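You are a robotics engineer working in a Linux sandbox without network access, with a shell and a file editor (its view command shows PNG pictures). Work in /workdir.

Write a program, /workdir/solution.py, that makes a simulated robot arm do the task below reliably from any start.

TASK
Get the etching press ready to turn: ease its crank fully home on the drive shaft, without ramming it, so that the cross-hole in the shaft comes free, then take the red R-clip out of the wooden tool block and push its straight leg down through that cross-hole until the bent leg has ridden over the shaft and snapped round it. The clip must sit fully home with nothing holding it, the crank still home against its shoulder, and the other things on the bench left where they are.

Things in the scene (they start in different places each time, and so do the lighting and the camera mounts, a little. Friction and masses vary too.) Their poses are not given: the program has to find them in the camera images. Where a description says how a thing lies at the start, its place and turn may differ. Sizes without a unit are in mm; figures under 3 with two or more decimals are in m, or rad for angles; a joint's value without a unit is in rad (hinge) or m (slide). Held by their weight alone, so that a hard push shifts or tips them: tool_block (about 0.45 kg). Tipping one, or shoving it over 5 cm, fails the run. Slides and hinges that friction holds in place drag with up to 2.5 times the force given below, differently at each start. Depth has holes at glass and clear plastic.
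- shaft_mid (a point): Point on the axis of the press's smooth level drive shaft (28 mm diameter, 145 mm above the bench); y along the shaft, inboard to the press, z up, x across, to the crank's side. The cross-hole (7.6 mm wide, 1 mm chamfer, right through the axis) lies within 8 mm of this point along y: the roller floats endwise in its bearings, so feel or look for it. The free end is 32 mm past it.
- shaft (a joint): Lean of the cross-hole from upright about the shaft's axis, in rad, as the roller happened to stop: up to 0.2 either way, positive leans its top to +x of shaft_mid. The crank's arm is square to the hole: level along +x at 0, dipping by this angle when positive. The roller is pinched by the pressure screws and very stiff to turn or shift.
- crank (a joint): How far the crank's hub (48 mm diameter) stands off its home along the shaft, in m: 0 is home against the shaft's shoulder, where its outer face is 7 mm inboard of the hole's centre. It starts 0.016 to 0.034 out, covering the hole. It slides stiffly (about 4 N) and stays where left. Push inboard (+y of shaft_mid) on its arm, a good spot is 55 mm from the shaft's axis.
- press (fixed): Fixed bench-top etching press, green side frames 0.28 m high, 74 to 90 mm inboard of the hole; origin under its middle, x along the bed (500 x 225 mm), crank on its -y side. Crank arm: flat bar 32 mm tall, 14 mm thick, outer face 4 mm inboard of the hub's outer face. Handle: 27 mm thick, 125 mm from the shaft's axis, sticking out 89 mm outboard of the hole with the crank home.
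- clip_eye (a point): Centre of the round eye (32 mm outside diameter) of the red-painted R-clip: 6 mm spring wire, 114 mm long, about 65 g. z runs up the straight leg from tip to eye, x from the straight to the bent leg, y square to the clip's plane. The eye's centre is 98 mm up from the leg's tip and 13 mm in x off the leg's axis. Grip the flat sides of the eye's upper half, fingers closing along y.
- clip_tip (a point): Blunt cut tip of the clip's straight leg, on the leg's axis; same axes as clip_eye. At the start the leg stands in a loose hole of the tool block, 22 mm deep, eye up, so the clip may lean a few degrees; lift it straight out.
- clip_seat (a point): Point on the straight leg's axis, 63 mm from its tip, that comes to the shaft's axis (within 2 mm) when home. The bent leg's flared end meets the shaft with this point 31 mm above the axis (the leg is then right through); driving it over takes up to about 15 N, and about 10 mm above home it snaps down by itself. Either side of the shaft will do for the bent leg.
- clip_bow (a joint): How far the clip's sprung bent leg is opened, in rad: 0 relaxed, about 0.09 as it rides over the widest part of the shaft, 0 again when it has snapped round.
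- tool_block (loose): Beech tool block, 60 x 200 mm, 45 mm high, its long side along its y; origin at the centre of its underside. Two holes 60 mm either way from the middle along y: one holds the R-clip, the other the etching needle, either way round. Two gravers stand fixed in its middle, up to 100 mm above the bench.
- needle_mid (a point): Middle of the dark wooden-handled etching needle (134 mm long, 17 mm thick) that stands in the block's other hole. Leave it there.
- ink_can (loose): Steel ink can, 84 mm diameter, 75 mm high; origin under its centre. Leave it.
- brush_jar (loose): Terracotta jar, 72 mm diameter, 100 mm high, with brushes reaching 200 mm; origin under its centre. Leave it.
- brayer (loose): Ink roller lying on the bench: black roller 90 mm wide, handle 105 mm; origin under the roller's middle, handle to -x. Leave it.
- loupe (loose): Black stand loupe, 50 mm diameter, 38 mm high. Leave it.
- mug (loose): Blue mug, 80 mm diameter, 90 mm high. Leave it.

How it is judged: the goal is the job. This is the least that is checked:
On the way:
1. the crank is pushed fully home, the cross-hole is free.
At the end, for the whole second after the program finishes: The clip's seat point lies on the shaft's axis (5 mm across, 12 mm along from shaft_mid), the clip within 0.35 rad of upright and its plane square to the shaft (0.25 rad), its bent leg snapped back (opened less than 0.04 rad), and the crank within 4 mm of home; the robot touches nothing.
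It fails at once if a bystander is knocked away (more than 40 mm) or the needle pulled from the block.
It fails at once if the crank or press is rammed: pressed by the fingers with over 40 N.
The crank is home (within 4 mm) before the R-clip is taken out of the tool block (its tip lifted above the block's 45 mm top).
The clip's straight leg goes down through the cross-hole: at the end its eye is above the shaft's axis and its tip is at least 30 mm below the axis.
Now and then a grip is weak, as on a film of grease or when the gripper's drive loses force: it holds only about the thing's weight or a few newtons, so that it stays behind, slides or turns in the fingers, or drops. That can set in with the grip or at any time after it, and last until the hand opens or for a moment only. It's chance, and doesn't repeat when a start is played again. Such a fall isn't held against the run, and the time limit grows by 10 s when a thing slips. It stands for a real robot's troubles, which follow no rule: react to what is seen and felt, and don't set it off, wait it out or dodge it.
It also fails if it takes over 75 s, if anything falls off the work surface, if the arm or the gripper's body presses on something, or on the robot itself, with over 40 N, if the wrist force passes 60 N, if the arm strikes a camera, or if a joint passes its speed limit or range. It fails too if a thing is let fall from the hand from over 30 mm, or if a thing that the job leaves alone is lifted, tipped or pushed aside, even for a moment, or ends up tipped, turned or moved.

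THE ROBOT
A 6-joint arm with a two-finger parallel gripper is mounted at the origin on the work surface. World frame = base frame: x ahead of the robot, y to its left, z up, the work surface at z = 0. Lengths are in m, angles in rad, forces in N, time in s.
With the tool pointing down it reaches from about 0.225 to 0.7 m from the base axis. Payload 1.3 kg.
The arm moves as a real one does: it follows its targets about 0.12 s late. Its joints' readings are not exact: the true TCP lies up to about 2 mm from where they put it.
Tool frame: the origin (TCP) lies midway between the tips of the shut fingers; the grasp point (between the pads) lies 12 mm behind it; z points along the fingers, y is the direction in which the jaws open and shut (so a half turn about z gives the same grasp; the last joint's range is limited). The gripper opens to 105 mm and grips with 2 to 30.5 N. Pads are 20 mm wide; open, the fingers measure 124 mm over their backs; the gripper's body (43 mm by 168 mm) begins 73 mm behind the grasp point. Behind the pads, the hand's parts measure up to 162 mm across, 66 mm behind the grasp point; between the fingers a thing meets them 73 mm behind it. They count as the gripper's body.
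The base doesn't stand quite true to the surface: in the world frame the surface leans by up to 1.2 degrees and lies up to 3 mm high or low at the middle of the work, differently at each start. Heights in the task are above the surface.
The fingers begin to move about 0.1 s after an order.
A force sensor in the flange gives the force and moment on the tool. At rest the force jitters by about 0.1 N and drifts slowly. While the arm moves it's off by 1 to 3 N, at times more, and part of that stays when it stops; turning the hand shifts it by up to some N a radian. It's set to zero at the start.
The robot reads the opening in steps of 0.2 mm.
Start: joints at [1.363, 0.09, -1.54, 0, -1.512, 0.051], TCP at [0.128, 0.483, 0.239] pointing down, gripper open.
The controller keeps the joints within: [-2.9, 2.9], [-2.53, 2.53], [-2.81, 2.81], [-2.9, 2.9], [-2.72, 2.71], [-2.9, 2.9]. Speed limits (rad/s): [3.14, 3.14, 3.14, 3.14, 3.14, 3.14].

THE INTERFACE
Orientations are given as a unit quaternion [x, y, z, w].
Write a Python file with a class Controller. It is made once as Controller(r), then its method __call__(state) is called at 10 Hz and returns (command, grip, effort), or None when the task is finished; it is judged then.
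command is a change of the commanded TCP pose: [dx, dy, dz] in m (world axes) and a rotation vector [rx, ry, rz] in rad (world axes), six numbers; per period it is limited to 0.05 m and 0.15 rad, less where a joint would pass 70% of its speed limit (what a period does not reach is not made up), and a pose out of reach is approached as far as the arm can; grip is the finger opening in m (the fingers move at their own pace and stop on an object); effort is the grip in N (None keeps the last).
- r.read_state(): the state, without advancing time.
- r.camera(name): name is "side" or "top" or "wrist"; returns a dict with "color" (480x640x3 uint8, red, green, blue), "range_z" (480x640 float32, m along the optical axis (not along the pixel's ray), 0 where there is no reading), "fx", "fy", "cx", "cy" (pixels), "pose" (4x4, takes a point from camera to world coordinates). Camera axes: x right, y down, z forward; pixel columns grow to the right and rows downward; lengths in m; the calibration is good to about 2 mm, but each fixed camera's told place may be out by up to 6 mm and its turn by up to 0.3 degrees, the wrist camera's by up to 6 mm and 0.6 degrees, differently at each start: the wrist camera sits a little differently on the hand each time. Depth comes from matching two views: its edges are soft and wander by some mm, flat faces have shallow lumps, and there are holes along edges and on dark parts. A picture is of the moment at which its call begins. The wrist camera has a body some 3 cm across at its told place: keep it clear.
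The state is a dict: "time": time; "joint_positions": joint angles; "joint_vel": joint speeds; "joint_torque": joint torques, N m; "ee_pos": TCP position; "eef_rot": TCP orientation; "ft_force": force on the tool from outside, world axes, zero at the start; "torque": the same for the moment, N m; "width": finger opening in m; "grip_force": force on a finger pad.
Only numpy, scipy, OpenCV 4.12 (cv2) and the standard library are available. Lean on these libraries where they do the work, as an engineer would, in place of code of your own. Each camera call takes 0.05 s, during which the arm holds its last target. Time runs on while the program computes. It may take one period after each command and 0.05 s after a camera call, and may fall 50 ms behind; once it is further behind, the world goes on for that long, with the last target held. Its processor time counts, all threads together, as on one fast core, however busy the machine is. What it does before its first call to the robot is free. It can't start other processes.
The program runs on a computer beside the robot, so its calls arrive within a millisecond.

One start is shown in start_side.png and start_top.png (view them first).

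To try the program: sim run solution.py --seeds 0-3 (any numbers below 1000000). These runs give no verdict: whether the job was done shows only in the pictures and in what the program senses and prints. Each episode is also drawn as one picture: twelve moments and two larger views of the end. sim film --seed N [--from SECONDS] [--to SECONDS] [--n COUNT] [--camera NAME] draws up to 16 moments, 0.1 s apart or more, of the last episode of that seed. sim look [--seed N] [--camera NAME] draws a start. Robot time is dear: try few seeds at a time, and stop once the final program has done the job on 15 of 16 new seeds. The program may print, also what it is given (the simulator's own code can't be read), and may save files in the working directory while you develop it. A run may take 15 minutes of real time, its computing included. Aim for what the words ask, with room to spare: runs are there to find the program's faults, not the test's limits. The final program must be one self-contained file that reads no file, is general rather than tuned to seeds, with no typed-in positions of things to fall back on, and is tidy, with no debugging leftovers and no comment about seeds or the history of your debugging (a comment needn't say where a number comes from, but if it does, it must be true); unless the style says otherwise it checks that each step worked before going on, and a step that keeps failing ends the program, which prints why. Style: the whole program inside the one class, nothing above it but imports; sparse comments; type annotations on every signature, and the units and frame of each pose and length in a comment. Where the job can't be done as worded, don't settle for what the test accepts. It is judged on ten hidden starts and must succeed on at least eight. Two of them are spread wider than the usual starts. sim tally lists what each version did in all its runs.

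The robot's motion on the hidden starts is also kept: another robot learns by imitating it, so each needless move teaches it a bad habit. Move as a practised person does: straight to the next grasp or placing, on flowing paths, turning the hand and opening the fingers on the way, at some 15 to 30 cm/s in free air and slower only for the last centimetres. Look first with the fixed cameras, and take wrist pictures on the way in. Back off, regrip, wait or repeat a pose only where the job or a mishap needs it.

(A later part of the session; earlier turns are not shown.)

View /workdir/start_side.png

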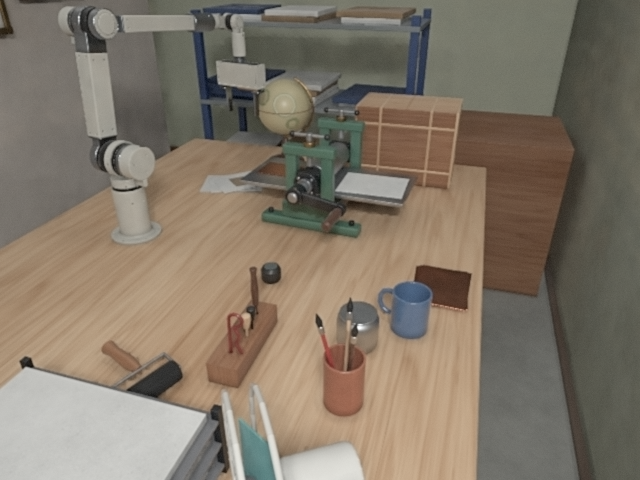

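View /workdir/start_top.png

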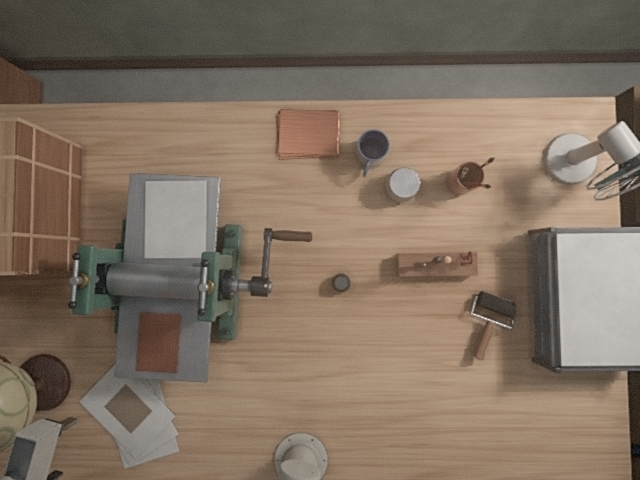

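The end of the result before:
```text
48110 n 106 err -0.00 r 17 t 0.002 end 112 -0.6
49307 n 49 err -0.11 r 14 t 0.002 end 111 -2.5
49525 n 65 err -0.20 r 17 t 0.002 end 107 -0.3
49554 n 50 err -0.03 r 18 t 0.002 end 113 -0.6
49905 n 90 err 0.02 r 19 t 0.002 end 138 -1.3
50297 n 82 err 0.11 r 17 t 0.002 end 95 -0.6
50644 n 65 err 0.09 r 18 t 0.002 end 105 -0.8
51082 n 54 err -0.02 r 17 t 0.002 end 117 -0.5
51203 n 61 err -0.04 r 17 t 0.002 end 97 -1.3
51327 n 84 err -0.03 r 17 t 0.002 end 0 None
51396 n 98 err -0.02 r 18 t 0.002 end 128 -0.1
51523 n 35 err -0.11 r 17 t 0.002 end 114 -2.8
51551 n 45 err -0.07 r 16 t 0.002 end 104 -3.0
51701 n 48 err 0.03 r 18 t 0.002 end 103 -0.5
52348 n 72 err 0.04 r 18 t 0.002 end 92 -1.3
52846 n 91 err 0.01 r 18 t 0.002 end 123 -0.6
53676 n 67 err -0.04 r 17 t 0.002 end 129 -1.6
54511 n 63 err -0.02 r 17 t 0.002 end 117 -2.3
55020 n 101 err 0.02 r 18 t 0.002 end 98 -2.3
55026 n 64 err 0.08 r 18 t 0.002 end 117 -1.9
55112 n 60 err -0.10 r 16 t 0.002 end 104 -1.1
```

```bash
cd /workdir && cat top.py perc.py > solution.py && wc solution.py && sed -n 1,480p solution.py
```

```bash
cd /workdir && sed -n 481,1000p solution.py
```

```text
  952  6670 56646 solution.py
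from collections.abc import Callable, Generator

import cv2
import numpy as np
from numpy.typing import ArrayLike
from scipy.interpolate import BPoly
from scipy.ndimage import map_coordinates
from scipy.optimize import least_squares
from scipy.spatial.distance import cdist
from scipy.spatial.transform import Rotation


class Controller:
    """Pushes the press's crank home, then pins the drive shaft with the R-clip.

    Poses are 4x4 matrices; lengths are in m, angles in rad, forces in N, speeds in m/s. Frames:
      world  the robot's base frame
      tool   origin at the TCP, z along the fingers, y across the jaws, the camera on +x
      crank  origin on the shaft's axis in the hub's outer face, x along the arm, y inboard, z up the cross-hole
      hole   the crank frame moved to the middle of the cross-hole, with the crank home
      clip   origin at the straight leg's tip, z up that leg, x towards the bent leg
    """

    PERIOD = 0.1  # s
    SHOULDER = (0, 0, 0.2234)  # world, m
    WRIST = (0, 0, -0.2844)  # tool frame, m
    UPPER_ARM, FOREARM = 0.3287, 0.4705  # m
    STRETCH = 0.78  # longest shoulder-to-wrist distance used, m
    FINGER_FRONT = 0.0093  # fingers' face on the camera's side: x, tool frame, m
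    PAD_END = -0.046  # pads' rear edge: z, tool frame, m

    BED = (0.5, 0.225, 0.106)  # length, width, height above the bench, m
    BLOCK = (0.06, 0.2, 0.045)  # width, length, height, m
    SHAFT_HEIGHT = 0.145  # above the bench, m
    CRANK_BY_BED = (-0.011, -0.246, 0.145)  # crank's rough origin in the frame under the bed's middle, m
    KEY = (0, 0.0053, 0.0248)  # middle of the brass key on the hub, crank frame, m
    MOUTH = 0.014  # top of the cross-hole: z, hole frame, m
    HOME = -0.063  # tip of the seated clip: z, hole frame, m

    WIRE_RADIUS = 0.003  # m
    WIRE = ((0, 5), (0, 98), (1.4, 103.9), (5.2, 108.4), (10.7, 110.8), (16.4, 110.5), (21.8, 107.6), (25.2, 102.5),
            (26, 98), (23.8, 90.7), (18, 86), (8.5, 81.8), (16.2, 70.8), (17.8, 62.4), (16.2, 54.2), (11.6, 49.8),
            (11.6, 46.8), (14.7, 37.9), (21.6, 26.1))  # painted wire's centre line: x, z, clip frame, mm
    GRIP = (0.012, 0, 0.108)  # where the pads bear on the eye, clip frame, m

    Steps = Generator[tuple, None, bool]

    def __init__(self, r: object) -> None:
        self.robot = r
        self.state: dict = {}
        self.steps = self._job()
        self.target = np.eye(4)  # commanded TCP pose, world, m
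        self.velocity = np.zeros(3)  # commanded, world, m/s
        self.spin = np.zeros(3)  # commanded, world, rad/s
        self.opening = 0.0  # m
        self.told_mount = self.mount = np.eye(4)  # wrist camera's pose, tool frame, m
        self.bench = np.zeros(3)  # bench plane, world: slope along x, slope along y, z (m) at the origin
        self.crank = np.eye(4)  # crank frame, world, m
        self.lean = 0.0  # of the cross-hole, rad
        self.frame_gap = 0.074  # from the cross-hole to the side frame, along the shaft, m
        self.socket = np.eye(4)  # foot of the clip's hole in the block, y towards the block's near end, world, m
        self.clutter = np.zeros((0, 3))  # points on the things on the bench: world x, y and height above it, m
        self.idle = np.zeros(3)  # force reading just before the clip meets the shaft, world, N
        self.clip = np.eye(4)  # clip frame where last seen standing or lying, world, m
        self.held = np.eye(4)  # clip frame while gripped, tool frame, m
        corners = np.insert(np.array(self.WIRE) / 1000, 1, 0, axis=1)
        self.wire = np.vstack([np.linspace(a, b, int(np.linalg.norm(b - a) / 0.0016) + 1, endpoint=False)
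                               for a, b in zip(corners, corners[1:])] + [corners[-1]])  # clip frame, m

    def __call__(self, state: dict) -> tuple | None:
        self.state = state
        try:
            return next(self.steps, None)
        except RuntimeError as error:
            print(f"Stopped at {state['time']:.1f} s: {error}")
            return None

    # ---------------------------------------------------------------- the job

    def _job(self) -> Generator[tuple, None, None]:
        self._calibrate_wrist()
        self._survey()
        self.state = self.robot.read_state()
        self.target = self._hand()
        yield from self._home_crank()
        place = "block"
        for _ in range(7):
            if place == "shaft":
                threaded = yield from self._regrip()
            else:
                taken = yield from (self._take_from_block() if place == "block" else self._take_from_bench())
                threaded = taken and (yield from self._thread())
            if threaded:
                yield from self._drive_home()
                yield from self._let_go(0.06)
            place = yield from self._find_clip()
            if place == "home":
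                print(f"Crank home and clip seated after {self.state['time']:.1f} s")
                return
            print(f"{self.state['time']:.1f} s: the clip is not seated but at the {place}; taking it again")
        raise RuntimeError("the clip could not be seated")

    def _home_crank(self) -> Generator[tuple, None, None]:
        """Push the crank home, and set off for the clip once the shaft is seen bare."""
        level = self._level()
        vias = [(*(0.85 * self.target[:2, 3] + 0.15 * level[:2, 3]), 0.39), self._out(level, (-0.09, -0.06, 0.25))]
        yield from self._glide(self._push_pose(-0.03, 0.06), vias, end_speed=0.12, until=lambda left: left < 0.075)
        if not self._fit_crank(self._wrist_picture(), rough=True):
            yield from self._glide(self._push_pose(-0.03, 0.09))
            if not self._fit_crank(self._wrist_picture(), rough=True):
                raise RuntimeError("the wrist camera does not show the crank")
        for _ in range(3):
            yield from self._push_crank()
            level = self._level()
            lookout = level @ self._pose((-0.003, -0.055, 0.105), (np.pi, 0, 0))
            vias = [self._push_pose(-0.05, 0.01)[:3, 3], self._out(level, (-0.003, -0.02, 0.11))]
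            yield from self._glide(lookout, vias, speed=0.22, end_speed=0.18)
            picture = self._wrist_picture()
            if self._fit_crank(picture, rough=True) and self._fit_key(picture) and self._bare_shaft(picture) > 0.033:
                return
        raise RuntimeError("the crank does not go home")

    def _push_pose(self, along: float, above: float) -> np.ndarray:
        """TCP pose (world) at the crank's arm, offset (m, crank frame), leaning out to clear the side frame."""
        pose = self._level() @ self._pose(turn=(np.pi + 0.36, 0, 0))
        pose[:3, 3] = self._out(self.crank, (0.055, along - 0.0035, above - 0.003))
        return pose

    def _push_crank(self) -> Generator[tuple, None, None]:
        """Slide the crank inboard with the shut fingers until it is felt to stop."""
        yield from self._glide(self._push_pose(-0.007, 0), [self._push_pose(-0.03, 0.005)[:3, 3]], speed=0.2, end_speed=0.035)
        inboard, touch = self.crank[:3, 1], self._push_pose(0, 0)[:3, 3]
        idle = self.state["ft_force"]
        while True:
            travel = (self.state["ee_pos"] - touch) @ inboard
            if travel < -0.004:
                idle = self.state["ft_force"]
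            if (idle - self.state["ft_force"]) @ inboard > 15:
                break
            if travel > 0.045:
                raise RuntimeError("the fingers found no stop behind the crank")
            speed = np.interp(travel, (0.006, 0.013), (0.032, 0.018))
            yield self._step(self._pose(inboard * speed * self.PERIOD) @ self.target)
        self.crank = self.crank @ self._pose((0, travel, 0))
        self.velocity = np.zeros(3)

    def _eye_pose(self, above: float = 0) -> np.ndarray:
        """TCP pose (world) on the standing clip's eye, or above it (m) along the leg, the camera on the crank's side."""
        outward = self.clip[:3, 0] @ self.crank[:3, 0] > 0
        for tilt in np.arange(0, 0.25, 0.02):  # spares the arm's reach at a far shaft
            grasp = self._pose(self.GRIP, (0, 0, 0 if outward else np.pi)) @ self._pose(turn=(0, -tilt, 0))
            grasp = grasp @ self._pose((0, 0, -0.012), (np.pi, 0, 0))
            if self._stretch(self._insert_pose(np.linalg.inv(grasp), 0.035)) < self.STRETCH - 0.005:
                break
        return self.clip @ self._pose((0, 0, above)) @ grasp

    def _take_from_block(self) -> Steps:
        """Measure the clip on the way in, grip its eye and draw it out of the block."""
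        self.opening = 0.04
        shown = (self.wire[:, 2] > 0.027) | (self.wire[:, 0] > 0.005)
        slack = np.array((0.005, 0.005, 0.003, 0.08, 0.08, 0.2))
        hover = self._eye_pose(0.06)
        yield from self._glide(hover, [hover[:3, 3] + (0, 0, 0.06)], end_speed=0.1, until=lambda _: self._socket_in_view())
        picture = self._wrist_picture()
        self._fit_socket(picture)
        eye = self._eye_points(picture, self.socket, 0.09, 0.13)
        yaws = np.arange(0, 2 * np.pi, np.pi / 10)
        yaws = yaws[np.cos(yaws - self._bearing(eye)) > 0.3] if len(eye) > 5 else yaws
        turns = [self.socket @ self._pose(turn=(0, 0, yaw)) for yaw in yaws]
        guess = self._spot_clip(picture, turns, shown, 0.007)
        views = [self._outline(picture, guess)]
        if (found := self._fit_clip(views, guess, shown, slack)) is None:
            yield from self._glide(hover)
            return False
        self.clip = found
        yield from self._glide(self._eye_pose(0.025), [self._eye_pose(0.08)[:3, 3]], end_speed=0.08, until=lambda left: left < 0.012)
        views.append(self._outline(self._wrist_picture(), self.clip))
        if (found := self._fit_clip(views, self.clip, shown, slack)) is None:
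            return False
        self.clip = found
        if not (yield from self._grip_eye()):
            return False
        gripped, depth, idle = self.target, self.held[2, 3], self.state["ft_force"]
        drawn = self._pose(self.clip[:3, 2] * 0.034) @ gripped
        yield from self._glide(drawn, speed=0.07, end_speed=0.07, until=lambda left: left < 0.016)
        if self.state["grip_force"] < 15 or not self._track_held(self._wrist_picture()) or self.held[2, 3] > depth + 0.0035:
            self.velocity = np.zeros(3)
            yield from self._glide(gripped, speed=0.025, until=lambda _: self.state["ft_force"][2] - idle[2] > 4)
            yield from self._let_go(0.05)
            return False
        return (yield from self._glide(drawn, speed=0.15, end_speed=0.15, holding=True))

    def _grip_eye(self) -> Steps:
        """Come down on the standing clip and grip the flat sides of its eye."""
        self.opening = 0.024
        yield from self._glide(self._eye_pose(), [self._eye_pose(0.02)[:3, 3]], speed=0.1)
        if (yield from self._close(0.004, 0.009)):
            return True
        yield from self._let_go(0.05)
        return False

    def _regrip(self) -> Steps:
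        """Grip the clip that stands unseated in the cross-hole and square it to the shaft."""
        self.opening = 0.024
        yield from self._glide(self._eye_pose(0.03), speed=0.15, end_speed=0.08)
        self.idle = self.state["ft_force"]
        if not (yield from self._grip_eye()):
            return False
        return (yield from self._glide(self._insert_pose(self.held, self._tip()[2] + 0.002), speed=0.05))

    def _close(self, thinnest: float, thickest: float) -> Steps:
        """Close the fingers; tell whether they stopped between two widths (m)."""
        self.opening = 0.0
        for count in range(12):
            before = self.state["width"]
            yield self._step(self.target)
            if count > 1 and before - self.state["width"] < 0.001 or self.state["grip_force"] > 20:
                break
        self.target = self._hand()
        held = np.linalg.inv(self.target) @ self.clip
        self.held = self._pose((0, -self._out(held, self.GRIP)[1], 0)) @ held
        return thinnest < self.state["width"] < thickest

    def _insert_pose(self, held: np.ndarray, height: float, shift: ArrayLike = (0, 0, 0)) -> np.ndarray:
        """TCP pose (world) that puts the tip of a clip held so (tool frame) at a height and shift (m, hole frame)."""
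        grasp = np.linalg.inv(held)
        side = 0 if grasp[0, 0] + grasp[1, 2] > 0 else np.pi  # camera on the crank's side, or else hand outboard
        return self._hole() @ self._pose(np.add(shift, (0, 0, height)), (0, 0, side)) @ grasp

    def _track_held(self, picture: dict) -> bool:
        """Update the clip's pose in the hand; tell whether it is still there."""
        if self.state["width"] < 0.003:
            return False
        by_rim = self.state["width"] > 0.012
        slack = np.array((0.002, 0.002, 0.003, 0.2, 0.05, 0.05) if by_rim else (0.001, 0.001, 0.003, 0.03, 0.06, 0.05))
        guess = picture["hand"] @ self.held
        view = self._outline(picture, guess)
        for _ in range(3):
            if (found := self._fit_clip([view], guess, self.wire[:, 2] > 0, slack, (25, 2.5))) is None:
                break
            moved, guess = np.linalg.norm(found[:3, 3] - guess[:3, 3]), found
            if moved < 0.003:
                break
        self.held = np.linalg.inv(picture["hand"]) @ guess
        return True

    def _thread(self) -> Steps:
        """Carry the clip to the shaft and start its leg in the cross-hole."""
        above = self._insert_pose(self.held, 0.026)
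        past_needle = (self.crank - self.socket)[:3, 3] @ self.socket[:3, 1] < 0
        vias = [(*self.target[:2, 3], 0.41 if past_needle else 0.35), self._insert_pose(self.held, 0.07, (0, -0.06, 0))[:3, 3]]
        for distance, speed in ((0.06, 0.28), (0.008, 0.12)):
            if not (yield from self._glide(above, vias, speed, end_speed=0.03, until=lambda left: left < distance, holding=True)):
                return False
            picture = self._wrist_picture()
            if not self._track_held(picture):
                return False
            self._refit_shaft(picture)
            above, vias = self._insert_pose(self.held, 0.022), [self._insert_pose(self.held, 0.04)[:3, 3]]
        for aim in ((0, 0), (0, 0), (1, 0), (-1, 0), (0, -1), (0, 1), (1, -1), (-1, -1), (2, 0), (-2, 0)):
            shift = 0.0024 * np.array((*aim, 0))  # hole frame, m
            yield from self._glide(self._insert_pose(self.held, 0.019, shift), speed=0.05, end_speed=0.025)
            entered = yield from self._enter(shift)
            if not self._track_held(self._wrist_picture()):
                return False
            tip = self._tip()
            if entered and tip[2] < self.MOUTH - 0.004 and np.hypot(*tip[:2]) < 0.008:
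                return True
            yield from self._glide(self._pose(self.crank[:3, 2] * (0.028 - tip[2])) @ self.target, speed=0.06)
            picture = self._wrist_picture()
            if not self._track_held(picture):
                return False
            self._refit_shaft(picture)
            yield from self._glide(self._insert_pose(self.held, 0.028), speed=0.06)
        raise RuntimeError("the clip's leg does not find the cross-hole")

    def _tip(self) -> np.ndarray:
        """Tip of the held clip, hole frame, m."""
        return self._into(self._hole(), self._out(self._hand(), self.held[:3, 3]))

    def _enter(self, shift: np.ndarray) -> Steps:
        """Lower the tip gently at a shift (m, hole frame) from the hole's axis; tell whether it went in."""
        axes = self.crank[:3, :3]
        idle = self.state["ft_force"]
        while (tip := self._tip())[2] > self.MOUTH - 0.009 and self.state["width"] > 0.003:
            step = np.array((0, 0, -self.PERIOD * (0.016 if tip[2] > self.MOUTH - 0.003 else 0.03)))
            force = (self.state["ft_force"] - idle) @ axes
            if tip[2] > self.MOUTH + 0.003:
                idle = self.state["ft_force"]
            elif force[2] > 5:
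                return False
            if tip[2] > self.MOUTH:
                step[:2] = 0.4 * (shift - tip)[:2]
            else:
                step[:2] = self._give(force)
            yield self._step(self._pose(axes @ step) @ self.target)
        self.idle = idle
        return True

    @staticmethod
    def _give(force: np.ndarray) -> np.ndarray:
        """Sideways step (x, y in m, hole frame) that yields to a force (N, hole frame)."""
        return np.clip((force[:2] - np.clip(force[:2], -1, 1)) * 0.00012, -0.0006, 0.0006)

    def _drive_home(self) -> Generator[tuple, None, None]:
        """Push the clip down the hole until it is felt to seat, leaning the hand clear of the press's screw."""
        hole = self._hole()
        axes = hole[:3, :3]
        wanted = np.interp(self.frame_gap, (0.073, 0.086), (0.1, 0.02))  # rad
        peak, began = 0.0, self._tip()[2] - self.HOME
        for _ in range(60):
            short = self._tip()[2] - self.HOME
            force = (self.state["ft_force"] - self.idle) @ axes
            peak = max(peak, force[2])
            sliding = short < -0.003 or (short < 0.016 and peak < 4 and began > 0.025)
            if sliding or force[2] > (9 if short < 0.004 else 28):
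                break
            speed = np.interp(short, (0.005, 0.012, 0.034, 0.045), (0.018, 0.035, 0.035, 0.06))
            tilt = np.clip(wanted - (self.target[:3, 2] @ axes[:, 1]), 0, 0.015) if short < 0.055 else 0
            lean_out = self._turned(self._out(hole, (0, 0, 0.02)), axes[:, 0] * tilt)
            yield self._step(self._pose(axes @ (*self._give(force), -speed * self.PERIOD)) @ lean_out @ self.target)

    def _let_go(self, retreat: float) -> Generator[tuple, None, None]:
        """Ease off, open the fingers and draw them back by a distance (m)."""
        width = self.state["width"]
        self.opening = 0.03 if width < 0.012 else width + 0.012
        yield self._step(self._pose((0, 0, 0.0025)) @ self.target)
        for _ in range(6):
            if self.state["width"] > width + 0.008:
                break
            yield self._step(self.target)
        self.velocity = np.zeros(3)
        yield from self._glide(self.target @ self._pose((0, 0, -retreat)), speed=0.18)

    # ---------------------------------------------------------------- after a slip

    def _find_clip(self) -> Generator[tuple, None, str]:
        """Look where the clip is: "home", "shaft" (in the hole, not seated), "block" or "bench" (lying anywhere)."""
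        if self.opening == 0:
            self.opening = 0.05
            yield from self._glide(self._pose(self.velocity * 0.15 + (0, 0, 0.03)) @ self.target, speed=0.06)
        if place := self._sight_clip(self._wrist_picture()):
            return place
        spots = [self.target[:3, 3], self._hole()[:3, 3] - 0.04 * self.crank[:3, 1], self.socket[:3, 3]]
        for index in range(6):
            if index == 3:
                yield from self._swing(self._overlook(np.array((0.2, -0.2)), 0.3))
                spots += self._red_blobs(self.robot.camera("top"), 0.04)[:3]
            if index < len(spots):
                yield from self._swing(self._overlook(spots[index]))
                if place := self._sight_clip(self._wrist_picture()):
                    return place
        raise RuntimeError("the clip is nowhere to be seen")

    def _overlook(self, spot: np.ndarray, lowest: float = 0.14) -> np.ndarray:
        """TCP pose (world) for looking down on a spot (world, m), at least so high (m) and clear of the clutter."""
        heading = np.arctan2(spot[1], spot[0])
        place = np.clip(np.hypot(*spot[:2]) - 0.02, 0.26, 0.66) * np.array((np.cos(heading), np.sin(heading)))
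        near = np.linalg.norm(self.clutter[:, :2] - place, axis=1) < 0.12
        return self._on_bench(place, self.clutter[near, 2].max(initial=lowest - 0.04) + 0.04, heading) @ self._pose(turn=(np.pi, 0, 0))

    def _sight_clip(self, picture: dict) -> str | None:
        """Where this wrist picture shows the clip, if it does; notes its pose."""
        eye = self._eye_points(picture, self._hole(), 0.04, 0.135)
        if len(eye) > 20:
            tip = np.percentile(eye[:, 2], 85) - 0.113
            self.clip = self._hole() @ self._pose((0, 0, tip), (0, 0, self._bearing(eye)))
            return "home" if tip < self.HOME + 0.005 else "shaft"
        if len(self._eye_points(picture, self.socket, 0.09, 0.13)) > 10:
            return "block"
        for blob in self._red_blobs(picture, 0.07)[:4]:
            if self._fit_lying(picture, blob):
                return "bench"
        return None

    def _fit_lying(self, picture: dict, spot: np.ndarray) -> bool:
        """Fit the clip to the red thing lying at a spot (world, m); tell whether it is the clip."""
        red = self._cloud(picture, 1)[self._redness(picture["color"]) > 0.13]
        red = red[np.linalg.norm(red - spot, axis=1) < 0.07]
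        if len(red) < 100:
            return False
        plane, wobble = self._on_bench(spot, self.WIRE_RADIUS, 0), 0.002
        if np.percentile(self._height(red), 85) > 0.011:
            wobble = 0.1
            normal = np.linalg.svd(red - red.mean(axis=0), full_matrices=False)[2][2]
            plane = self._pose(red.mean(axis=0), Rotation.align_vectors([normal], [(0, 0, 1)])[0].as_rotvec())
        centred = self._pose(-self.wire.mean(axis=0))
        guesses = [plane @ self._pose(turn=(0, 0, yaw)) @ self._pose(turn=(face, 0, 0)) @ centred
                   for yaw in np.arange(0, 2 * np.pi, np.pi / 18) for face in (np.pi / 2, -np.pi / 2)]
        shown = self.wire[:, 2] > 0
        guess = self._spot_clip(picture, guesses, shown, 0.03)
        slack = np.array((0.005, 0.003, 0.005, wobble, 0.15, wobble))
        found = self._fit_clip([self._outline(picture, guess)], guess, shown, slack)
        if found is not None:
            self.clip = found
        return found is not None

    def _rim_grasp(self, clip: np.ndarray, height: float, tilt: float, swivel: float = 0) -> np.ndarray:
        """TCP pose (world) across the rim of a lying clip (world pose).

        The fingers' lowest corner comes to a height (m) up its leg; the hand tilts (rad) towards the eye,
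        with the camera towards the tip unless swivelled (rad).
        """
        up = np.sign(clip[2, 1])
        flat = np.array(((0, -up, 0, self._span(height) / 2), (0, 0, -up, 0), (-1, 0, 0, height), (0, 0, 0, 1)))
        flat[:3, 1] = np.cross(flat[:3, 2], flat[:3, 0])
        corner = self._pose((0.01 * np.sign(tilt), 0, 0), (0, 0, swivel))
        return clip @ flat @ self._pose((0, 0, 0.002), (0, tilt, 0)) @ corner

    def _span(self, height: float) -> float:
        """Distance (m) between the clip's two legs at a height (m) up the straight one."""
        return float(self.wire[np.abs(self.wire[:, 2] - height) < 0.008, 0].max())

    def _fits(self, pose: np.ndarray, opening: float, near: np.ndarray) -> bool:
        """Whether the arm reaches a TCP pose (world), its hand clear of the clutter and of near points (world, m)."""
        roll, bend, twist = self._wrist_angles(pose)
        if not (0.25 < self._stretch(pose) < self.STRETCH and abs(roll) < 2.2 and 0.4 < bend < 2.4 and abs(twist) < 2.55):
            return False
        x, y, z = self._into(pose, near).T
        fingers = (np.abs(x) < 0.013) & (np.abs(y) < opening / 2 + 0.011 - 0.1 * z) & (z < 0.003)
        corners = self._out(pose, [(x, y, -0.08) for x in (-0.03, 0.03) for y in (-0.09, 0.09)])
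        lift = np.outer(self.clutter[:, :2] @ self.bench[:2] + self.bench[2], (0, 0, 1))
        x, y, z = self._into(pose, np.vstack([near, self.clutter + lift])).T
        body = (np.abs(x) < 0.032) & (np.abs(y) < 0.094) & (z < -0.07)
        wrist = (x > -0.05) & (x < 0.096) & (np.abs(y) < np.where(x > 0.05, 0.035, 0.05)) & (z < -0.118)
        return fingers.sum() < 4 and np.sum(body | wrist) < 4 and self._height(corners).min() > 0.01

    def _take_from_bench(self) -> Steps:
        """Pick up the fallen clip so that it can be stood up, first moving it to open ground if need be."""
        middle = self._out(self.clip, self.wire.mean(axis=0))
        if np.linalg.norm(middle - self.state["ee_pos"]) > 0.17:
            yield from self._swing(self._overlook(middle))
        picture = self._wrist_picture()
        self._fit_lying(picture, middle)
        near = self._surfaces(picture)[::2]
        near = near[np.linalg.norm(near - middle, axis=1) < 0.3]
        local = self._into(self.clip, near)
        near = near[(local[:, 1] * np.sign(self.clip[2, 1]) > 0.003) & (cdist(local, self.wire[::3]).min(axis=1) > 0.009)]
        grasps = [(0.098, tilt, 0) for tilt in (0.65, 0.8, 0.5, 0.95)]
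        grasps += [(height, tilt, swivel) for tilt in (0, 0.3, -0.3, 0.55, -0.55, 0.8, -0.8) for height in (0.062, 0.098, 0.01) for swivel in (0, np.pi)]
        for grasp in grasps:
            self.opening = self._span(grasp[0]) + 0.018
            if self._fits(self._rim_grasp(self.clip, *grasp), self.opening, near):
                break
        else:
            raise RuntimeError("the clip lies where the fingers cannot get at it")
        yield from self._swing(self._rim_grasp(self.clip, *grasp) @ self._pose((0, 0, -0.035)))
        slack = np.array((0.004, 0.002, 0.004, 0.002, 0.05, 0.002))
        found = self._fit_clip([self._outline(self._wrist_picture(), self.clip)], self.clip, self.wire[:, 2] > 0, slack)
        self.clip = self.clip if found is None else found
        yield from self._touch_down(self._rim_grasp(self.clip, *grasp))
        width = self._span(grasp[0]) + 2 * self.WIRE_RADIUS
        if not (yield from self._close(max(width - 0.008, 0.004), width + 0.004)):
            yield from self._let_go(0.08)
            return False
        if not (yield from self._glide(self.target @ self._pose((0, 0, -0.08)), speed=0.15, end_speed=0.1, holding=True)):
            return False
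        self._track_held(self._wrist_picture())
        if grasp in grasps[:4] and self._fits(self._insert_pose(self.held, self.HOME), 0.05, np.zeros((0, 3))):
            return (yield from self._swing(self._insert_pose(self.held, 0.08, (0, -0.08, 0)), holding=True))
        laid = self._open_ground() @ np.linalg.inv(self.held)
        if (yield from self._swing(self._pose((0, 0, 0.035)) @ laid, holding=True)):
            yield from self._touch_down(laid)
            yield from self._glide(self._pose((0, 0, 0.003)) @ self.target)
            yield from self._let_go(0.08)
        return False

    def _open_ground(self) -> np.ndarray:
        """World pose at which to lay the held clip so that the tilted hand can take it."""
        lying = self._pose(turn=(np.pi / 2 * np.sign(self.clip[2, 1]), 0, 0)) @ self._pose(-self.wire.mean(axis=0))
        places = np.mgrid[0.2:0.6:0.04, -0.45:0.1:0.04].reshape(2, -1).T  # world x, y, m
        places = places[cdist(places, self.clutter[:, :2]).min(axis=1) > 0.09]
        for place in places[np.argsort(np.linalg.norm(places - self.clip[:2, 3], axis=1))]:
            for yaw in (0, 0.5, -0.5, 1, -1, np.pi, 2.6, -2.6):
                clip = self._on_bench(place, self.WIRE_RADIUS, yaw) @ lying
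                hands = [self._rim_grasp(clip @ self._pose(turn=(0, askew, 0)), 0.098, 0.65) for askew in (-0.25, 0.25)]
                hands.append(clip @ np.linalg.inv(self.held))
                if all(self._fits(hand, 0.05, np.zeros((0, 3))) for hand in hands):
                    return clip
        raise RuntimeError("there is no open ground for the clip")
```

```text

    def _touch_down(self, pose: np.ndarray) -> Generator[tuple, None, None]:
        """Lower the hand towards a TCP pose (world, m) until it is felt to touch, then ease off."""
        yield from self._glide(self._pose((0, 0, 0.009)) @ pose, speed=0.08, end_speed=0.015)
        down = self._pose((0, 0, -0.0013))
        yield self._step(down @ self.target)
        idle = self.state["ft_force"]
        while self.state["ft_force"][2] - idle[2] < 2.5 and self.state["ee_pos"][2] > pose[2, 3] - 0.008:
            yield self._step(down @ self.target)
        yield self._step(self._pose((0, 0, 0.0025)) @ self.target)

    def _swing(self, goal: np.ndarray, holding: bool = False) -> Steps:
        """Go over the clutter to a TCP pose (world, m), turning the hand the way its last joint allows."""
        start = self.target
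        twists = [self._wrist_angles(pose)[2] for pose in (start, goal)]
        middle = (start[:3, 3] + goal[:3, 3]) / 2
        near = np.linalg.norm(self.clutter[:, :2] - middle[:2], axis=1) < np.linalg.norm(middle - goal[:3, 3]) + 0.1
        middle[2] = max(middle[2], min(0.31, self.clutter[near, 2].max(initial=0.05) + (0.13 if holding else 0.04)))
        vias = [(*start[:2, 3], middle[2]), self._out(goal, (0, 0, -0.07))]
        if abs(twists[0] - twists[1]) > 2:
            between = self._on_bench(middle, middle[2], np.arctan2(middle[1], middle[0]) - np.mean(twists)) @ self._pose(turn=(np.pi, 0, 0))
            if not (yield from self._glide(between, vias[:1], 0.2, end_speed=0.08, holding=holding)):
                return False
            vias = vias[1:]
        else:
            vias[1:1] = [middle, (*vias[1][:2], middle[2])]
        if not (yield from self._glide(goal, vias, 0.2, holding=holding)):
            return False
        for _ in range(2):
            yield self._step(self.target)
        self.target = self._hand()
        return True

    def _refit_shaft(self, picture: dict) -> None:
        """Update the crank's pose and the gap to the side frame; keep the old pose unless the key is found."""
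        before = self.crank, self.lean
        if not (self._fit_crank(picture) and self._fit_key(picture)):
            self.crank, self.lean = before
        points = self._into(self._level(), self._cloud(picture, 4))
        frame = points[(np.abs(points - (0, 0.09, 0.1)) < (0.06, 0.04, 0.008)).all(axis=-1)]
        if len(frame) > 50:
            self.frame_gap = np.percentile(frame[:, 1], 5) + 0.007

    def _socket_in_view(self) -> bool:
        """Whether the wrist camera has a near, clear view of the clip's place in the block."""
        x, y, z = self._into(self._hand() @ self.mount, self._out(self.socket, [(0, 0, 0.02), (0, 0, 0.11)])).T
        return bool(np.all((np.abs(x) < 0.55 * z) & (y > -0.45 * z) & (y < 0.09 * z) & (z < 0.41)))

    # ---------------------------------------------------------------- motion

    def _hand(self) -> np.ndarray:
        """Measured TCP pose, world, m."""
        return self._pose(self.state["ee_pos"], Rotation.from_quat(self.state["eef_rot"]).as_rotvec())

    def _hole(self) -> np.ndarray:
        """Hole frame, world, m."""
        return self.crank @ self._pose((0, -0.007, 0))

    def _level(self) -> np.ndarray:
        """Crank frame without its lean, world, m."""
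        return self.crank @ self._pose(turn=(0, -self.lean, 0))

    def _stretch(self, pose: np.ndarray) -> float:
        """Shoulder-to-wrist distance (m) at a TCP pose (world)."""
        return float(np.linalg.norm(self._out(pose, self.WRIST) - self.SHOULDER))

    def _wrist_angles(self, pose: np.ndarray) -> np.ndarray:
        """Rough roll, bend and twist (rad) of the last three joints at a TCP pose (world, m)."""
        x, y, z = self._out(pose, self.WRIST) - self.SHOULDER
        stretch = self._stretch(pose)
        cosine = (stretch ** 2 + self.FOREARM ** 2 - self.UPPER_ARM ** 2) / (2 * stretch * self.FOREARM)
        forearm = Rotation.from_euler("ZY", (np.arctan2(y, x), np.arctan2(np.hypot(x, y), z) + np.arccos(np.clip(cosine, -1, 1))))
        return (forearm.inv() * Rotation.from_matrix(pose[:3, :3] * (-1, -1, 1))).as_euler("ZYZ")

    def _step(self, pose: np.ndarray) -> tuple:
        """This period's command towards a TCP pose (world, m)."""
        shift = pose[:3, 3] - self.target[:3, 3]
        turn = Rotation.from_matrix(pose[:3, :3] @ self.target[:3, :3].T).as_rotvec()
        self.target, self.velocity, self.spin = pose, shift / self.PERIOD, turn / self.PERIOD
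        return np.r_[shift, turn], self.opening, 30.0

    def _glide(self, goal: np.ndarray, vias: ArrayLike = (), speed: float = 0.28, end_speed: float = 0.0,
               until: Callable[[float], bool] = lambda left: False, holding: bool = False) -> Steps:
        """Flow from the present motion to a TCP pose (world, m) on a curve drawn towards the vias (world, m).

        Ends early when until(path left in m) holds, and returns False if a held clip is lost.
        """
        start, pace = self.target, float(np.linalg.norm(self.velocity))
        lead = self.velocity * min(0.2, np.linalg.norm(goal[:3, 3] - start[:3, 3]) / (4 * pace + 1e-9))
        controls = np.array([start[:3, 3], start[:3, 3] + lead, *vias, goal[:3, 3]])
        curve = BPoly(controls[:, None], [0, 1])(np.linspace(0, 1, 200))
        along = np.r_[0, np.cumsum(np.linalg.norm(np.diff(curve, axis=0), axis=1) + 1e-9)]
        turn = Rotation.from_matrix(goal[:3, :3] @ start[:3, :3].T).as_rotvec()
        length = max(along[-1], 0.02 * np.linalg.norm(turn))
        speed = min(speed, 0.7 * length / (np.linalg.norm(turn) + 1e-9))
        carried = self.spin * min(length / (pace + 1e-9), 0.6)
        idle, done = self.state["ft_force"], 0.0
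        while done < 1:
            if until((1 - done) * length):
                break
            if holding and self.state["width"] < 0.003:
                return False
            if np.linalg.norm(self.state["ft_force"] - idle) > 38:
                raise RuntimeError("the hand ran into something")
            braking = np.sqrt(0.0006 + (end_speed + 0.025) ** 2 + (1 - done) * length) - 0.03
            pace = min(max(speed, pace - 0.07), pace + 0.07, braking)
            done = min(1.0, done + pace * self.PERIOD / length)
            share = min(1.0, done / 0.85)
            pose = self._pose(turn=turn * share ** 2 * (3 - 2 * share) + carried * share * (1 - share) ** 2) @ start
            pose[:3, 3] = [np.interp(done * along[-1], along, axis) for axis in curve.T]
            arm = self._out(pose, self.WRIST) - self.SHOULDER
            pose[:3, 3] -= arm * max(0, 1 - (self.STRETCH + 0.008) / np.linalg.norm(arm))
            yield self._step(pose)
        if done == 1:
            self.velocity = (curve[-1] - curve[-2]) / (along[-1] - along[-2]) * min(pace, end_speed)
        return True

    # ---------------------------------------------------------------- geometry

    @staticmethod
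    def _pose(shift: ArrayLike = (0, 0, 0), turn: ArrayLike = (0, 0, 0)) -> np.ndarray:
        """4x4 pose from a shift (m) and a rotation vector (rad), both in the parent frame."""
        pose = np.eye(4)
        pose[:3, :3] = cv2.Rodrigues(np.array(turn, float))[0]
        pose[:3, 3] = shift
        return pose

    @staticmethod
    def _out(pose: np.ndarray, points: ArrayLike) -> np.ndarray:
        """Points (m) from the frame of the pose to its parent frame."""
        return np.asarray(points) @ pose[:3, :3].T + pose[:3, 3]

    @staticmethod
    def _into(pose: np.ndarray, points: ArrayLike) -> np.ndarray:
        """Points (m) from the parent frame to the frame of the pose."""
        return (np.asarray(points) - pose[:3, 3]) @ pose[:3, :3]

    def _turned(self, centre: ArrayLike, turn: ArrayLike) -> np.ndarray:
        """Pose that turns by a rotation vector (rad) about a centre (m), both in the parent frame."""
        return self._pose(centre, turn) @ self._pose(np.negative(centre))

    def _on_bench(self, place: np.ndarray, height: float, yaw: float) -> np.ndarray:
        """World pose, square to the bench, at a height (m) over a world x, y (m), turned by yaw (rad)."""
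        slope_x, slope_y, level = self.bench
        z = slope_x * place[0] + slope_y * place[1] + level + height
        return self._pose((place[0], place[1], z), (slope_y, -slope_x, 0)) @ self._pose(turn=(0, 0, yaw))

    def _height(self, points: np.ndarray) -> np.ndarray:
        """Height (m) of world points (m) above the bench."""
        return points[..., 2] - points[..., :2] @ self.bench[:2] - self.bench[2]

    # ---------------------------------------------------------------- pictures

    def _wrist_picture(self) -> dict:
        """Wrist picture with the corrected camera pose and, as "hand", the TCP pose (world, m)."""
        picture = self.robot.camera("wrist")
        picture["hand"] = picture["pose"] @ np.linalg.inv(self.told_mount)
        picture["pose"] = picture["hand"] @ self.mount
        return picture

    def _project(self, picture: dict, points: np.ndarray) -> tuple[np.ndarray, np.ndarray]:
        """Pixels (column, row) and depths (m, camera frame) of world points (m)."""
        local = self._into(picture["pose"], points)
        depth = np.maximum(local[..., 2], 0.01)
        pixels = local[..., :2] / depth[..., None] * (picture["fx"], picture["fy"]) + (picture["cx"], picture["cy"])
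        return pixels, depth

    def _cloud(self, picture: dict, stride: int) -> np.ndarray:
        """World points (m) of every stride-th pixel, NaN where there is no depth."""
        depth = picture["range_z"][::stride, ::stride]
        depth = np.where(depth > 0, depth, np.nan)
        row, column = np.indices(depth.shape) * stride
        rays = np.dstack([(column - picture["cx"]) / picture["fx"], (row - picture["cy"]) / picture["fy"], np.ones(depth.shape)])
        return self._out(picture["pose"], rays * depth[..., None])

    def _surfaces(self, picture: dict) -> np.ndarray:
        """World points (m) of a wrist picture, without the hand itself and the stray points along edges."""
        cloud = self._cloud(picture, 2)
        depth = picture["range_z"][::2, ::2]
        smooth = cv2.morphologyEx(depth, cv2.MORPH_GRADIENT, cv2.getStructuringElement(cv2.MORPH_CROSS, (3, 3))) < 0.008
        return cloud[smooth & (self._into(picture["hand"], cloud)[..., 2] > 0.008)]

    def _sample(self, picture: dict, points: np.ndarray) -> np.ndarray:
        """Colours seen at a grid of world points (m)."""
        pixels = self._project(picture, points)[0].astype(np.float32)
        return cv2.remap(picture["color"], pixels, None, cv2.INTER_CUBIC).astype(np.float32)

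    @staticmethod
    def _redness(colour: np.ndarray) -> np.ndarray:
        """About 0 for greys and wood, 0.15 or more for red paint."""
        red, green, blue = np.moveaxis(colour.astype(np.float32), -1, 0)
        return (red - 2 * green + blue) / (red + green + blue + 30)

    def _calibrate_wrist(self) -> None:
        """Correct the wrist camera's told place by where it sees the open fingers."""
        picture = self.robot.camera("wrist")
        self.told_mount = np.linalg.inv(self._hand()) @ picture["pose"]
        points = self._into(self._hand(), self._cloud(picture, 1)[200:]).reshape(-1, 3)  # tool frame, m
        points = points[(np.abs(points[:, 0]) < 0.02) & (points[:, 2] > -0.07) & (points[:, 2] < -0.012)]
        seen = []
        for side in (-1, 1):
            x, y, z = (points[points[:, 1] * side > 0.03] * (1, side, 1)).T
            if len(x) < 500:
                raise RuntimeError("the wrist camera does not show the open fingers")
            front = np.percentile(x, 85)
            inner = x < front - 0.003
            pad = np.median(y[inner & (z > -0.036)])
            ledge = inner & (np.abs(y - pad - 0.0014) < 0.0005) & (np.abs(z - self.PAD_END) < 0.008)
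            seen.append((front, pad * side, np.median(z[ledge]) if ledge.any() else self.PAD_END))
        error = np.mean(seen, axis=0) - (self.FINGER_FRONT, 0, self.PAD_END)
        self.mount = self._pose(-np.clip(error, -0.008, 0.008)) @ self.told_mount

    # ---------------------------------------------------------------- survey from above

    def _find_slab(self, picture: dict, mask: np.ndarray, size: ArrayLike, yaws: np.ndarray) -> np.ndarray:
        """World pose (m) on the bench of the box (length, width, height in m) whose top best fills the mask."""
        cell = 0.005
        places = np.moveaxis(np.mgrid[0.1:0.95:cell, -0.65:0.7:cell], 0, -1)  # world x, y, m
        tops = np.dstack([places, places @ self.bench[:2] + self.bench[2] + size[2]])
        pixels = self._project(picture, tops)[0].astype(np.float32)
        plan = cv2.remap(mask.astype(np.float32), pixels, None, cv2.INTER_LINEAR)
        half = int(np.hypot(size[0], size[1]) / 2 / cell) + 4
        x, y = np.mgrid[-half:half + 1, -half:half + 1] * cell
        found = []
        for yaw in yaws:
            outside = np.maximum(np.abs(x * np.cos(yaw) + y * np.sin(yaw)) - size[0] / 2,
                                 np.abs(y * np.cos(yaw) - x * np.sin(yaw)) - size[1] / 2)
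            kernel = (np.clip(-outside / cell, -1, 1) * (outside < 0.016)).astype(np.float32)
            score = cv2.filter2D(plan, -1, kernel / kernel[kernel > 0].sum(), borderType=cv2.BORDER_CONSTANT)
            _, best, _, (column, row) = cv2.minMaxLoc(score)
            found.append((best, row, column, yaw))
        best, row, column, yaw = max(found)
        if best < 0.4:
            raise RuntimeError(f"the top camera shows nothing of size {size} m")
        return self._on_bench(places[row, column], 0, yaw)

    def _survey(self) -> None:
        """Bench plane and rough poses of the crank and the clip, from the top camera."""
        picture = self.robot.camera("top")
        points = self._cloud(picture, 1)
        flat = points[::5, ::5].reshape(-1, 3)
        flat = flat[(np.abs(flat - (0.45, 0, 0)) < (0.35, 0.6, 0.03)).all(axis=1)]
        for band in (0.02, 0.008, 0.005, 0.005):
            self.bench = np.linalg.lstsq(np.c_[flat[:, :2], np.ones(len(flat))], flat[:, 2], rcond=None)[0]
            flat = flat[np.abs(self._height(flat)) < band]
        height = self._height(points)
        wooden = picture["color"][..., 0] > 1.15 * picture["color"][..., 1]
        bed = self._find_slab(picture, np.abs(height - self.BED[2]) < 0.02, self.BED, np.arange(-0.7, 0.71, 0.035))
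        block = self._find_slab(picture, wooden & (np.abs(height - self.BLOCK[2]) < 0.015), self.BLOCK,
                                np.arange(-1.54, 1.55, 0.07))
        self.crank = bed @ self._pose(self.CRANK_BY_BED)
        sockets = [block @ self._pose(turn=(0, 0, yaw)) @ self._pose((0, 0.06, self.BLOCK[2] - 0.022)) for yaw in (0, np.pi)]
        around_eye = np.moveaxis(np.mgrid[-0.025:0.026:0.0025, -0.025:0.026:0.0025, 0.098:0.099], 0, -1)[:, :, 0]
        reds = [np.sort(self._redness(self._sample(picture, self._out(socket, around_eye))), axis=None)[-12:].mean()
                for socket in sockets]
        self.clip = self.socket = sockets[int(np.argmax(reds))]
        things = np.dstack([points[..., :2], height])[::2, ::2].reshape(-1, 3)
        things = things[(np.abs(things - (0.55, -0.15, 0.165)) < (0.42, 0.55, 0.15)).all(axis=1)]
        self.clutter = things[(np.linalg.norm(things[:, :2] - self.socket[:2, 3], axis=1) > 0.035) | (things[:, 2] < 0.055)]

    def _fit_socket(self, picture: dict) -> None:
        """Settle the place of the clip's hole by the edges of the block's top."""
        self.socket = self._pose((0, 0, self.BLOCK[2] - 0.022 - self._height(self.socket[:3, 3]))) @ self.socket
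        points = self._into(self.socket, self._cloud(picture, 3))
        points = points[(np.abs(points - (0, 0.02, 0.022)) < (0.05, 0.05, 0.009)).all(axis=-1)]
        if len(points) < 100:
            return
        top = np.median(points[:, 2])
        x, y, _ = points[np.abs(points[:, 2] - top) < 0.002].T
        shift = np.percentile(x, (3, 97)).mean(), np.percentile(y, 98) - 0.037, top - 0.022
        self.socket = self.socket @ self._pose(np.clip(shift, -0.025, 0.025))

    # ---------------------------------------------------------------- crank and cross-hole

    @staticmethod
    def _crank_distance(points: np.ndarray) -> np.ndarray:
        """Signed distance (m) of points (m, crank frame) from the hub, shaft, arm and handle."""
        x, y, z = np.maximum(points, (-1, -1, 0)).T  # seen from above, all reach down like walls
        radius = np.hypot(x, z)
        hub = np.maximum(radius - 0.024, np.abs(y - 0.021) - 0.021)
        arm = np.maximum.reduce([np.abs(x - 0.0625) - 0.0625, np.abs(y - 0.011) - 0.007, z - 0.016])
        handle = np.maximum(np.hypot(x - 0.125, z) - 0.0128, y - 0.018)
        return np.minimum.reduce([hub, radius - 0.014, arm, handle])

    def _fit_crank(self, picture: dict, rough: bool = False) -> bool:
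        """Fit the crank's pose to the wrist depth; tell whether that worked."""
        cloud = self._surfaces(picture)
        start, lean = self.crank, self.lean
        if rough:
            x, y, z = self._into(start, cloud).T
            arm = (np.abs(x - 0.07) < 0.015) & (np.abs(y - 0.01) < 0.04) & (np.abs(z) < 0.045)
            if arm.sum() < 20:
                return False
            along = np.median(y[arm])
            hub = (np.abs(x) < 0.04) & (np.abs(y - along - 0.005) < 0.01) & (np.abs(z) < 0.05)
            if hub.sum() < 20:
                return False
            top = np.percentile(z[hub], 95)
            across = np.median(x[hub & (z > top - 0.004)])
            dip = (top - 0.008 - np.percentile(z[arm], 80)) / (0.07 - across)
            start, lean = start @ self._pose((across, along - 0.009, top - 0.024), (0, dip, 0)), lean + dip
        local = self._into(start, cloud)
        cloud = cloud[(np.abs(local - (0.06, -0.02, 0)) < (0.095, 0.058, 0.05)).all(axis=1)]
        if len(cloud) < 200:
            return False
        cloud = cloud[::len(cloud) // 700 + 1]
        yaw = np.arctan2(-start[0, 1], start[1, 1])
        level = self._on_bench(start[:3, 3], float(self._height(start[:3, 3])), yaw)

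        def placed(change: np.ndarray) -> np.ndarray:
            return level @ self._pose(change[:3], (0, 0, change[3])) @ self._pose(turn=(0, change[4], 0))

        change = np.array([0, 0, 0, 0, lean])
        for loss, scale in (("soft_l1", 0.002), ("cauchy", 0.0007))[not rough:]:
            fit = least_squares(lambda c: self._crank_distance(self._into(placed(c), cloud)), change, loss=loss,
                                f_scale=scale, x_scale=[0.001] * 3 + [0.01] * 2, xtol=1e-3, ftol=1e-3, max_nfev=20)
            change = fit.x
        if np.median(np.abs(fit.fun)) > 0.0012 or abs(change[4]) > 0.3:
            return False
        self.crank, self.lean = placed(change), float(change[4])
        self.bench[2] += self._height(self.crank[:3, 3]) - self.SHAFT_HEIGHT
        return True

    def _fit_key(self, picture: dict) -> bool:
        """Depth edges wander, so settle the crank's place by the brass key on its hub."""
        cell = 0.0002
        x, y = np.mgrid[-50:51, -50:51] * cell
        colour = self._sample(picture, self._out(self.crank, np.dstack([x, y, 0 * x]) + self.KEY))
        brass = np.clip(colour[..., 1] - colour[..., 2], 0, None)
        score = cv2.blur(brass, (33, 41))[25:-25, 25:-25]
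        _, best, _, (column, row) = cv2.minMaxLoc(score)
        if best < 8 or not (0 < row < 50 and 0 < column < 50):
            return False
        self.crank = self.crank @ self._pose(((row - 25) * cell, (column - 25) * cell, 0))
        return True

    def _bare_shaft(self, picture: dict) -> float:
        """Length (m) of shaft seen standing out of the hub."""
        y = np.arange(-0.05, -0.014, 0.0005)
        pixels, depth = self._project(picture, self._out(self._level(), np.c_[0 * y + 0.0055, y, 0 * y + 0.0129]))
        seen = map_coordinates(picture["range_z"], pixels.T[::-1], order=0)
        return float(-y[np.abs(seen - depth) < 0.006].min(initial=0))

    # ---------------------------------------------------------------- clip

    def _paint(self, picture: dict, pixels: np.ndarray, margin: int) -> tuple[np.ndarray, np.ndarray]:
        """Redness above the background in a window round the pixels, and the window's corner pixel."""
        low = np.clip(pixels.min(axis=0) - margin, 0, (620, 460)).astype(int)
        high = np.clip(pixels.max(axis=0) + margin, low + 20, (640, 480)).astype(int)
        red = cv2.GaussianBlur(self._redness(picture["color"][low[1]:high[1], low[0]:high[0]]), (0, 0), 0.8)
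        return cv2.morphologyEx(red, cv2.MORPH_TOPHAT, cv2.getStructuringElement(cv2.MORPH_ELLIPSE, (33, 33))), low

    def _eye_points(self, picture: dict, frame: np.ndarray, low: float, high: float) -> np.ndarray:
        """Topmost red points (m, in the given frame) round the z axis of a world frame, between two heights (m)."""
        rows, columns = np.nonzero(self._redness(picture["color"][::2, ::2]) > 0.15)
        red = self._cloud(picture, 2)[rows, columns]
        red = self._into(frame, red[self._into(picture["hand"], red)[:, 2] > 0.004])
        red = red[(np.hypot(red[:, 0], red[:, 1]) < 0.038) & (red[:, 2] > low) & (red[:, 2] < high)]
        return red[red[:, 2] > np.percentile(red[:, 2], 90) - 0.012] if len(red) else red

    @staticmethod
    def _bearing(points: np.ndarray) -> float:
        """Direction (rad) of the points' middle about the z axis of their frame."""
        return float(np.arctan2(points[:, 1].mean(), points[:, 0].mean()))

    def _red_blobs(self, picture: dict, least: float) -> list[np.ndarray]:
        """Middles (world, m) of the thin, low things at least so red and about the clip's size, reddest first."""
        paint, _ = self._paint(picture, np.array(((0, 0), (640, 480))), 0)
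        count, labels, stats, _ = cv2.connectedComponentsWithStats(cv2.dilate((paint > least).astype(np.uint8), np.ones((3, 3))))
        cloud = self._cloud(picture, 1)
        blobs = []
        for label in np.flatnonzero(stats[:, cv2.CC_STAT_AREA] > 60)[1:]:
            inside = (labels == label) & (picture["range_z"] > 0)
            if inside.sum() < 30:
                continue
            middle = np.median(cloud[inside], axis=0)
            size = np.hypot(*stats[label, 2:4]) * np.median(picture["range_z"][inside]) / picture["fx"]
            if 0.04 < size < 0.19 and -0.02 < self._height(middle) < 0.1 and np.hypot(*middle[:2]) < 0.8:
                blobs.append((np.minimum(paint[inside], 0.15).sum(), middle))
        return [middle for _, middle in sorted(blobs, key=lambda blob: -blob[0])]

    def _spot_clip(self, picture: dict, guesses: list[np.ndarray], shown: np.ndarray, reach: float) -> np.ndarray:
        """The guessed world pose that best matches the picture after a level shift within a reach (m)."""
        wires = [self._project(picture, self._out(guess, self.wire[shown])) for guess in guesses]
        margin = int(reach * picture["fx"] / wires[0][1].mean())
        paint, corner = self._paint(picture, np.vstack([pixels for pixels, _ in wires]), margin + 20)
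        paint = np.minimum(paint, 0.15).astype(np.float32)
        found = []
        for index, (pixels, depth) in enumerate(wires):
            radius = self.WIRE_RADIUS * picture["fx"] / depth.mean()
            low = np.floor(pixels.min(axis=0) - radius - 4)
            shape = np.ceil(pixels.max(axis=0) + radius + 4 - low).astype(int)[::-1]
            line = np.ones(shape, np.uint8)
            line[tuple(np.round(pixels - low).astype(int).T[::-1])] = 0
            outside = cv2.distanceTransform(line, cv2.DIST_L2, 3) - radius
            kernel = np.where(outside < 3, np.clip(-outside, -1, 1), 0)
            kernel[outside < 3] -= kernel[outside < 3].mean()
            middle = low - corner + (shape[::-1] - 1) / 2
            window = cv2.getRectSubPix(paint, tuple(int(n) for n in shape[::-1] + 2 * margin), tuple(middle))
            score = cv2.matchTemplate(window, (kernel / np.linalg.norm(kernel)).astype(np.float32), cv2.TM_CCORR)
            _, best, _, at = cv2.minMaxLoc(score)
            found.append((best, index, *(pixels.mean(axis=0) + at - margin)))
        _, index, column, row = max(found)
        middle = self._out(guesses[index], self.wire[shown].mean(axis=0))
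        ray = picture["pose"][:3, :3] @ ((column - picture["cx"]) / picture["fx"], (row - picture["cy"]) / picture["fy"], 1)
        eye = picture["pose"][:3, 3]
        return self._pose(eye + ray * (middle[2] - eye[2]) / ray[2] - middle) @ guesses[index]

    def _outline(self, picture: dict, guess: np.ndarray) -> dict:
        """Outline of the red paint round a guessed world pose of the clip, and pixel distances from it."""
        paint, corner = self._paint(picture, self._project(picture, self._out(guess, self.wire))[0], 35)
        excess = paint - np.maximum(0.045, 0.42 * cv2.dilate(paint, np.ones((9, 9))))
        mask = (cv2.resize(excess, None, fx=3, fy=3) > 0).astype(np.uint8)
        contours = [c[::5, 0] for c in cv2.findContours(mask, cv2.RETR_EXTERNAL, cv2.CHAIN_APPROX_NONE)[0] if len(c) > 45]
        edge = (np.vstack([np.zeros((0, 2)), *contours]) - 1) / 3 + corner
        field = (cv2.distanceTransform(1 - mask, cv2.DIST_L2, 5) - cv2.distanceTransform(mask, cv2.DIST_L2, 5)) / 3
        return {**picture, "edge": edge, "field": np.minimum(field, 50), "corner": corner}

    def _clear_of_fingers(self, picture: dict, pixels: np.ndarray) -> np.ndarray:
        """Which pixels of a wrist picture show neither the fingers nor the shade between shut ones."""
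        half = self.state["width"] / 2
        tips = [(self.FINGER_FRONT + 0.001, -half, 0), (self.FINGER_FRONT + 0.001, half, 0)]  # tool frame, m
        (left, row), (right, _) = self._project(picture, self._out(picture["hand"], tips))[0]
        return (pixels[:, 1] < row) | ((half > 0.01) & (pixels[:, 0] > left + 6) & (pixels[:, 0] < right - 6))

    def _fit_clip(self, views: list[dict], guess: np.ndarray, shown: np.ndarray, slack: np.ndarray,
                  gates: tuple[float, ...] = (7, 2.5)) -> np.ndarray | None:
        """World pose of the clip from outlines and depth, or None if it is not there.

        slack is the guess's uncertainty: three shifts (m) and three turns (rad) about the grip, clip frame.
        Each round of the fit uses the outline within one of the gates (pixels).
        """
        def placed(change: np.ndarray) -> np.ndarray:
            return guess @ self._pose(change[:3] * slack[:3]) @ self._turned(self.GRIP, change[3:6] * slack[3:])

        def discs(view: dict, pose: np.ndarray, swell: float) -> tuple[np.ndarray, np.ndarray, np.ndarray]:
            pixels, depth = self._project(view, self._out(pose, self.wire))
            return pixels, depth, self.WIRE_RADIUS * view["fx"] / depth + swell

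        def outside(view: dict, pixels: np.ndarray) -> np.ndarray:
            at = ((pixels - view["corner"]) * 3 + 1).T[::-1]
            return map_coordinates(view["field"], at, order=1, mode="nearest", output=float)

        def pair(view: dict, change: np.ndarray, gate: float) -> tuple:
            pixels, depth, radii = discs(view, placed(change), change[6] / 2)
            seen = map_coordinates(view["range_z"], pixels.T[::-1], order=0) + 0.002
            covered = (seen > 0.01) & (seen < depth.min() - 0.025)
            usable = shown & ~covered & self._clear_of_fingers(view, pixels)
            edge = view["edge"][self._clear_of_fingers(view, view["edge"] + (0, 1))]
            gaps = cdist(edge, pixels) - radii
            owner = gaps.argmin(axis=1)
            near = (np.abs(gaps.min(axis=1, initial=99)) < gate) & shown[owner]
            blurred = ((cdist(pixels, pixels) < 2 * radii + 2) & (depth[:, None] - depth > 0.015)).any(axis=1)
            ranged = usable & ~blurred & (np.abs(seen - depth) < 0.02)
            return view, edge[near], usable, ranged, seen[ranged]

        def misfit(change: np.ndarray, pairs: list[tuple]) -> np.ndarray:
            pose, parts = placed(change), [np.repeat(change, 9) / 3]
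            for view, edge, usable, ranged, seen in pairs:
                pixels, depth, radii = discs(view, pose, change[6] / 2)
                parts += [(cdist(edge, pixels) - radii).min(axis=1),
                          np.maximum(outside(view, pixels[usable]) + radii[usable] - 1, 0) / 2,
                          (seen - depth[ranged]) / 0.004]
            return np.concatenate(parts)

        change = np.zeros(7)
        for gate in gates:
            pairs = [pair(view, change, gate) for view in views]
            change = least_squares(misfit, change, loss="soft_l1", f_scale=0.6, ftol=3e-3, max_nfev=8, args=(pairs,)).x
        view, edge, usable, _, _ = pairs[-1]
        painted = outside(view, discs(view, placed(change), 0)[0][usable]) < 0.5
        return placed(change) if len(edge) > 25 and painted.sum() > 0.75 * len(painted) else None
```

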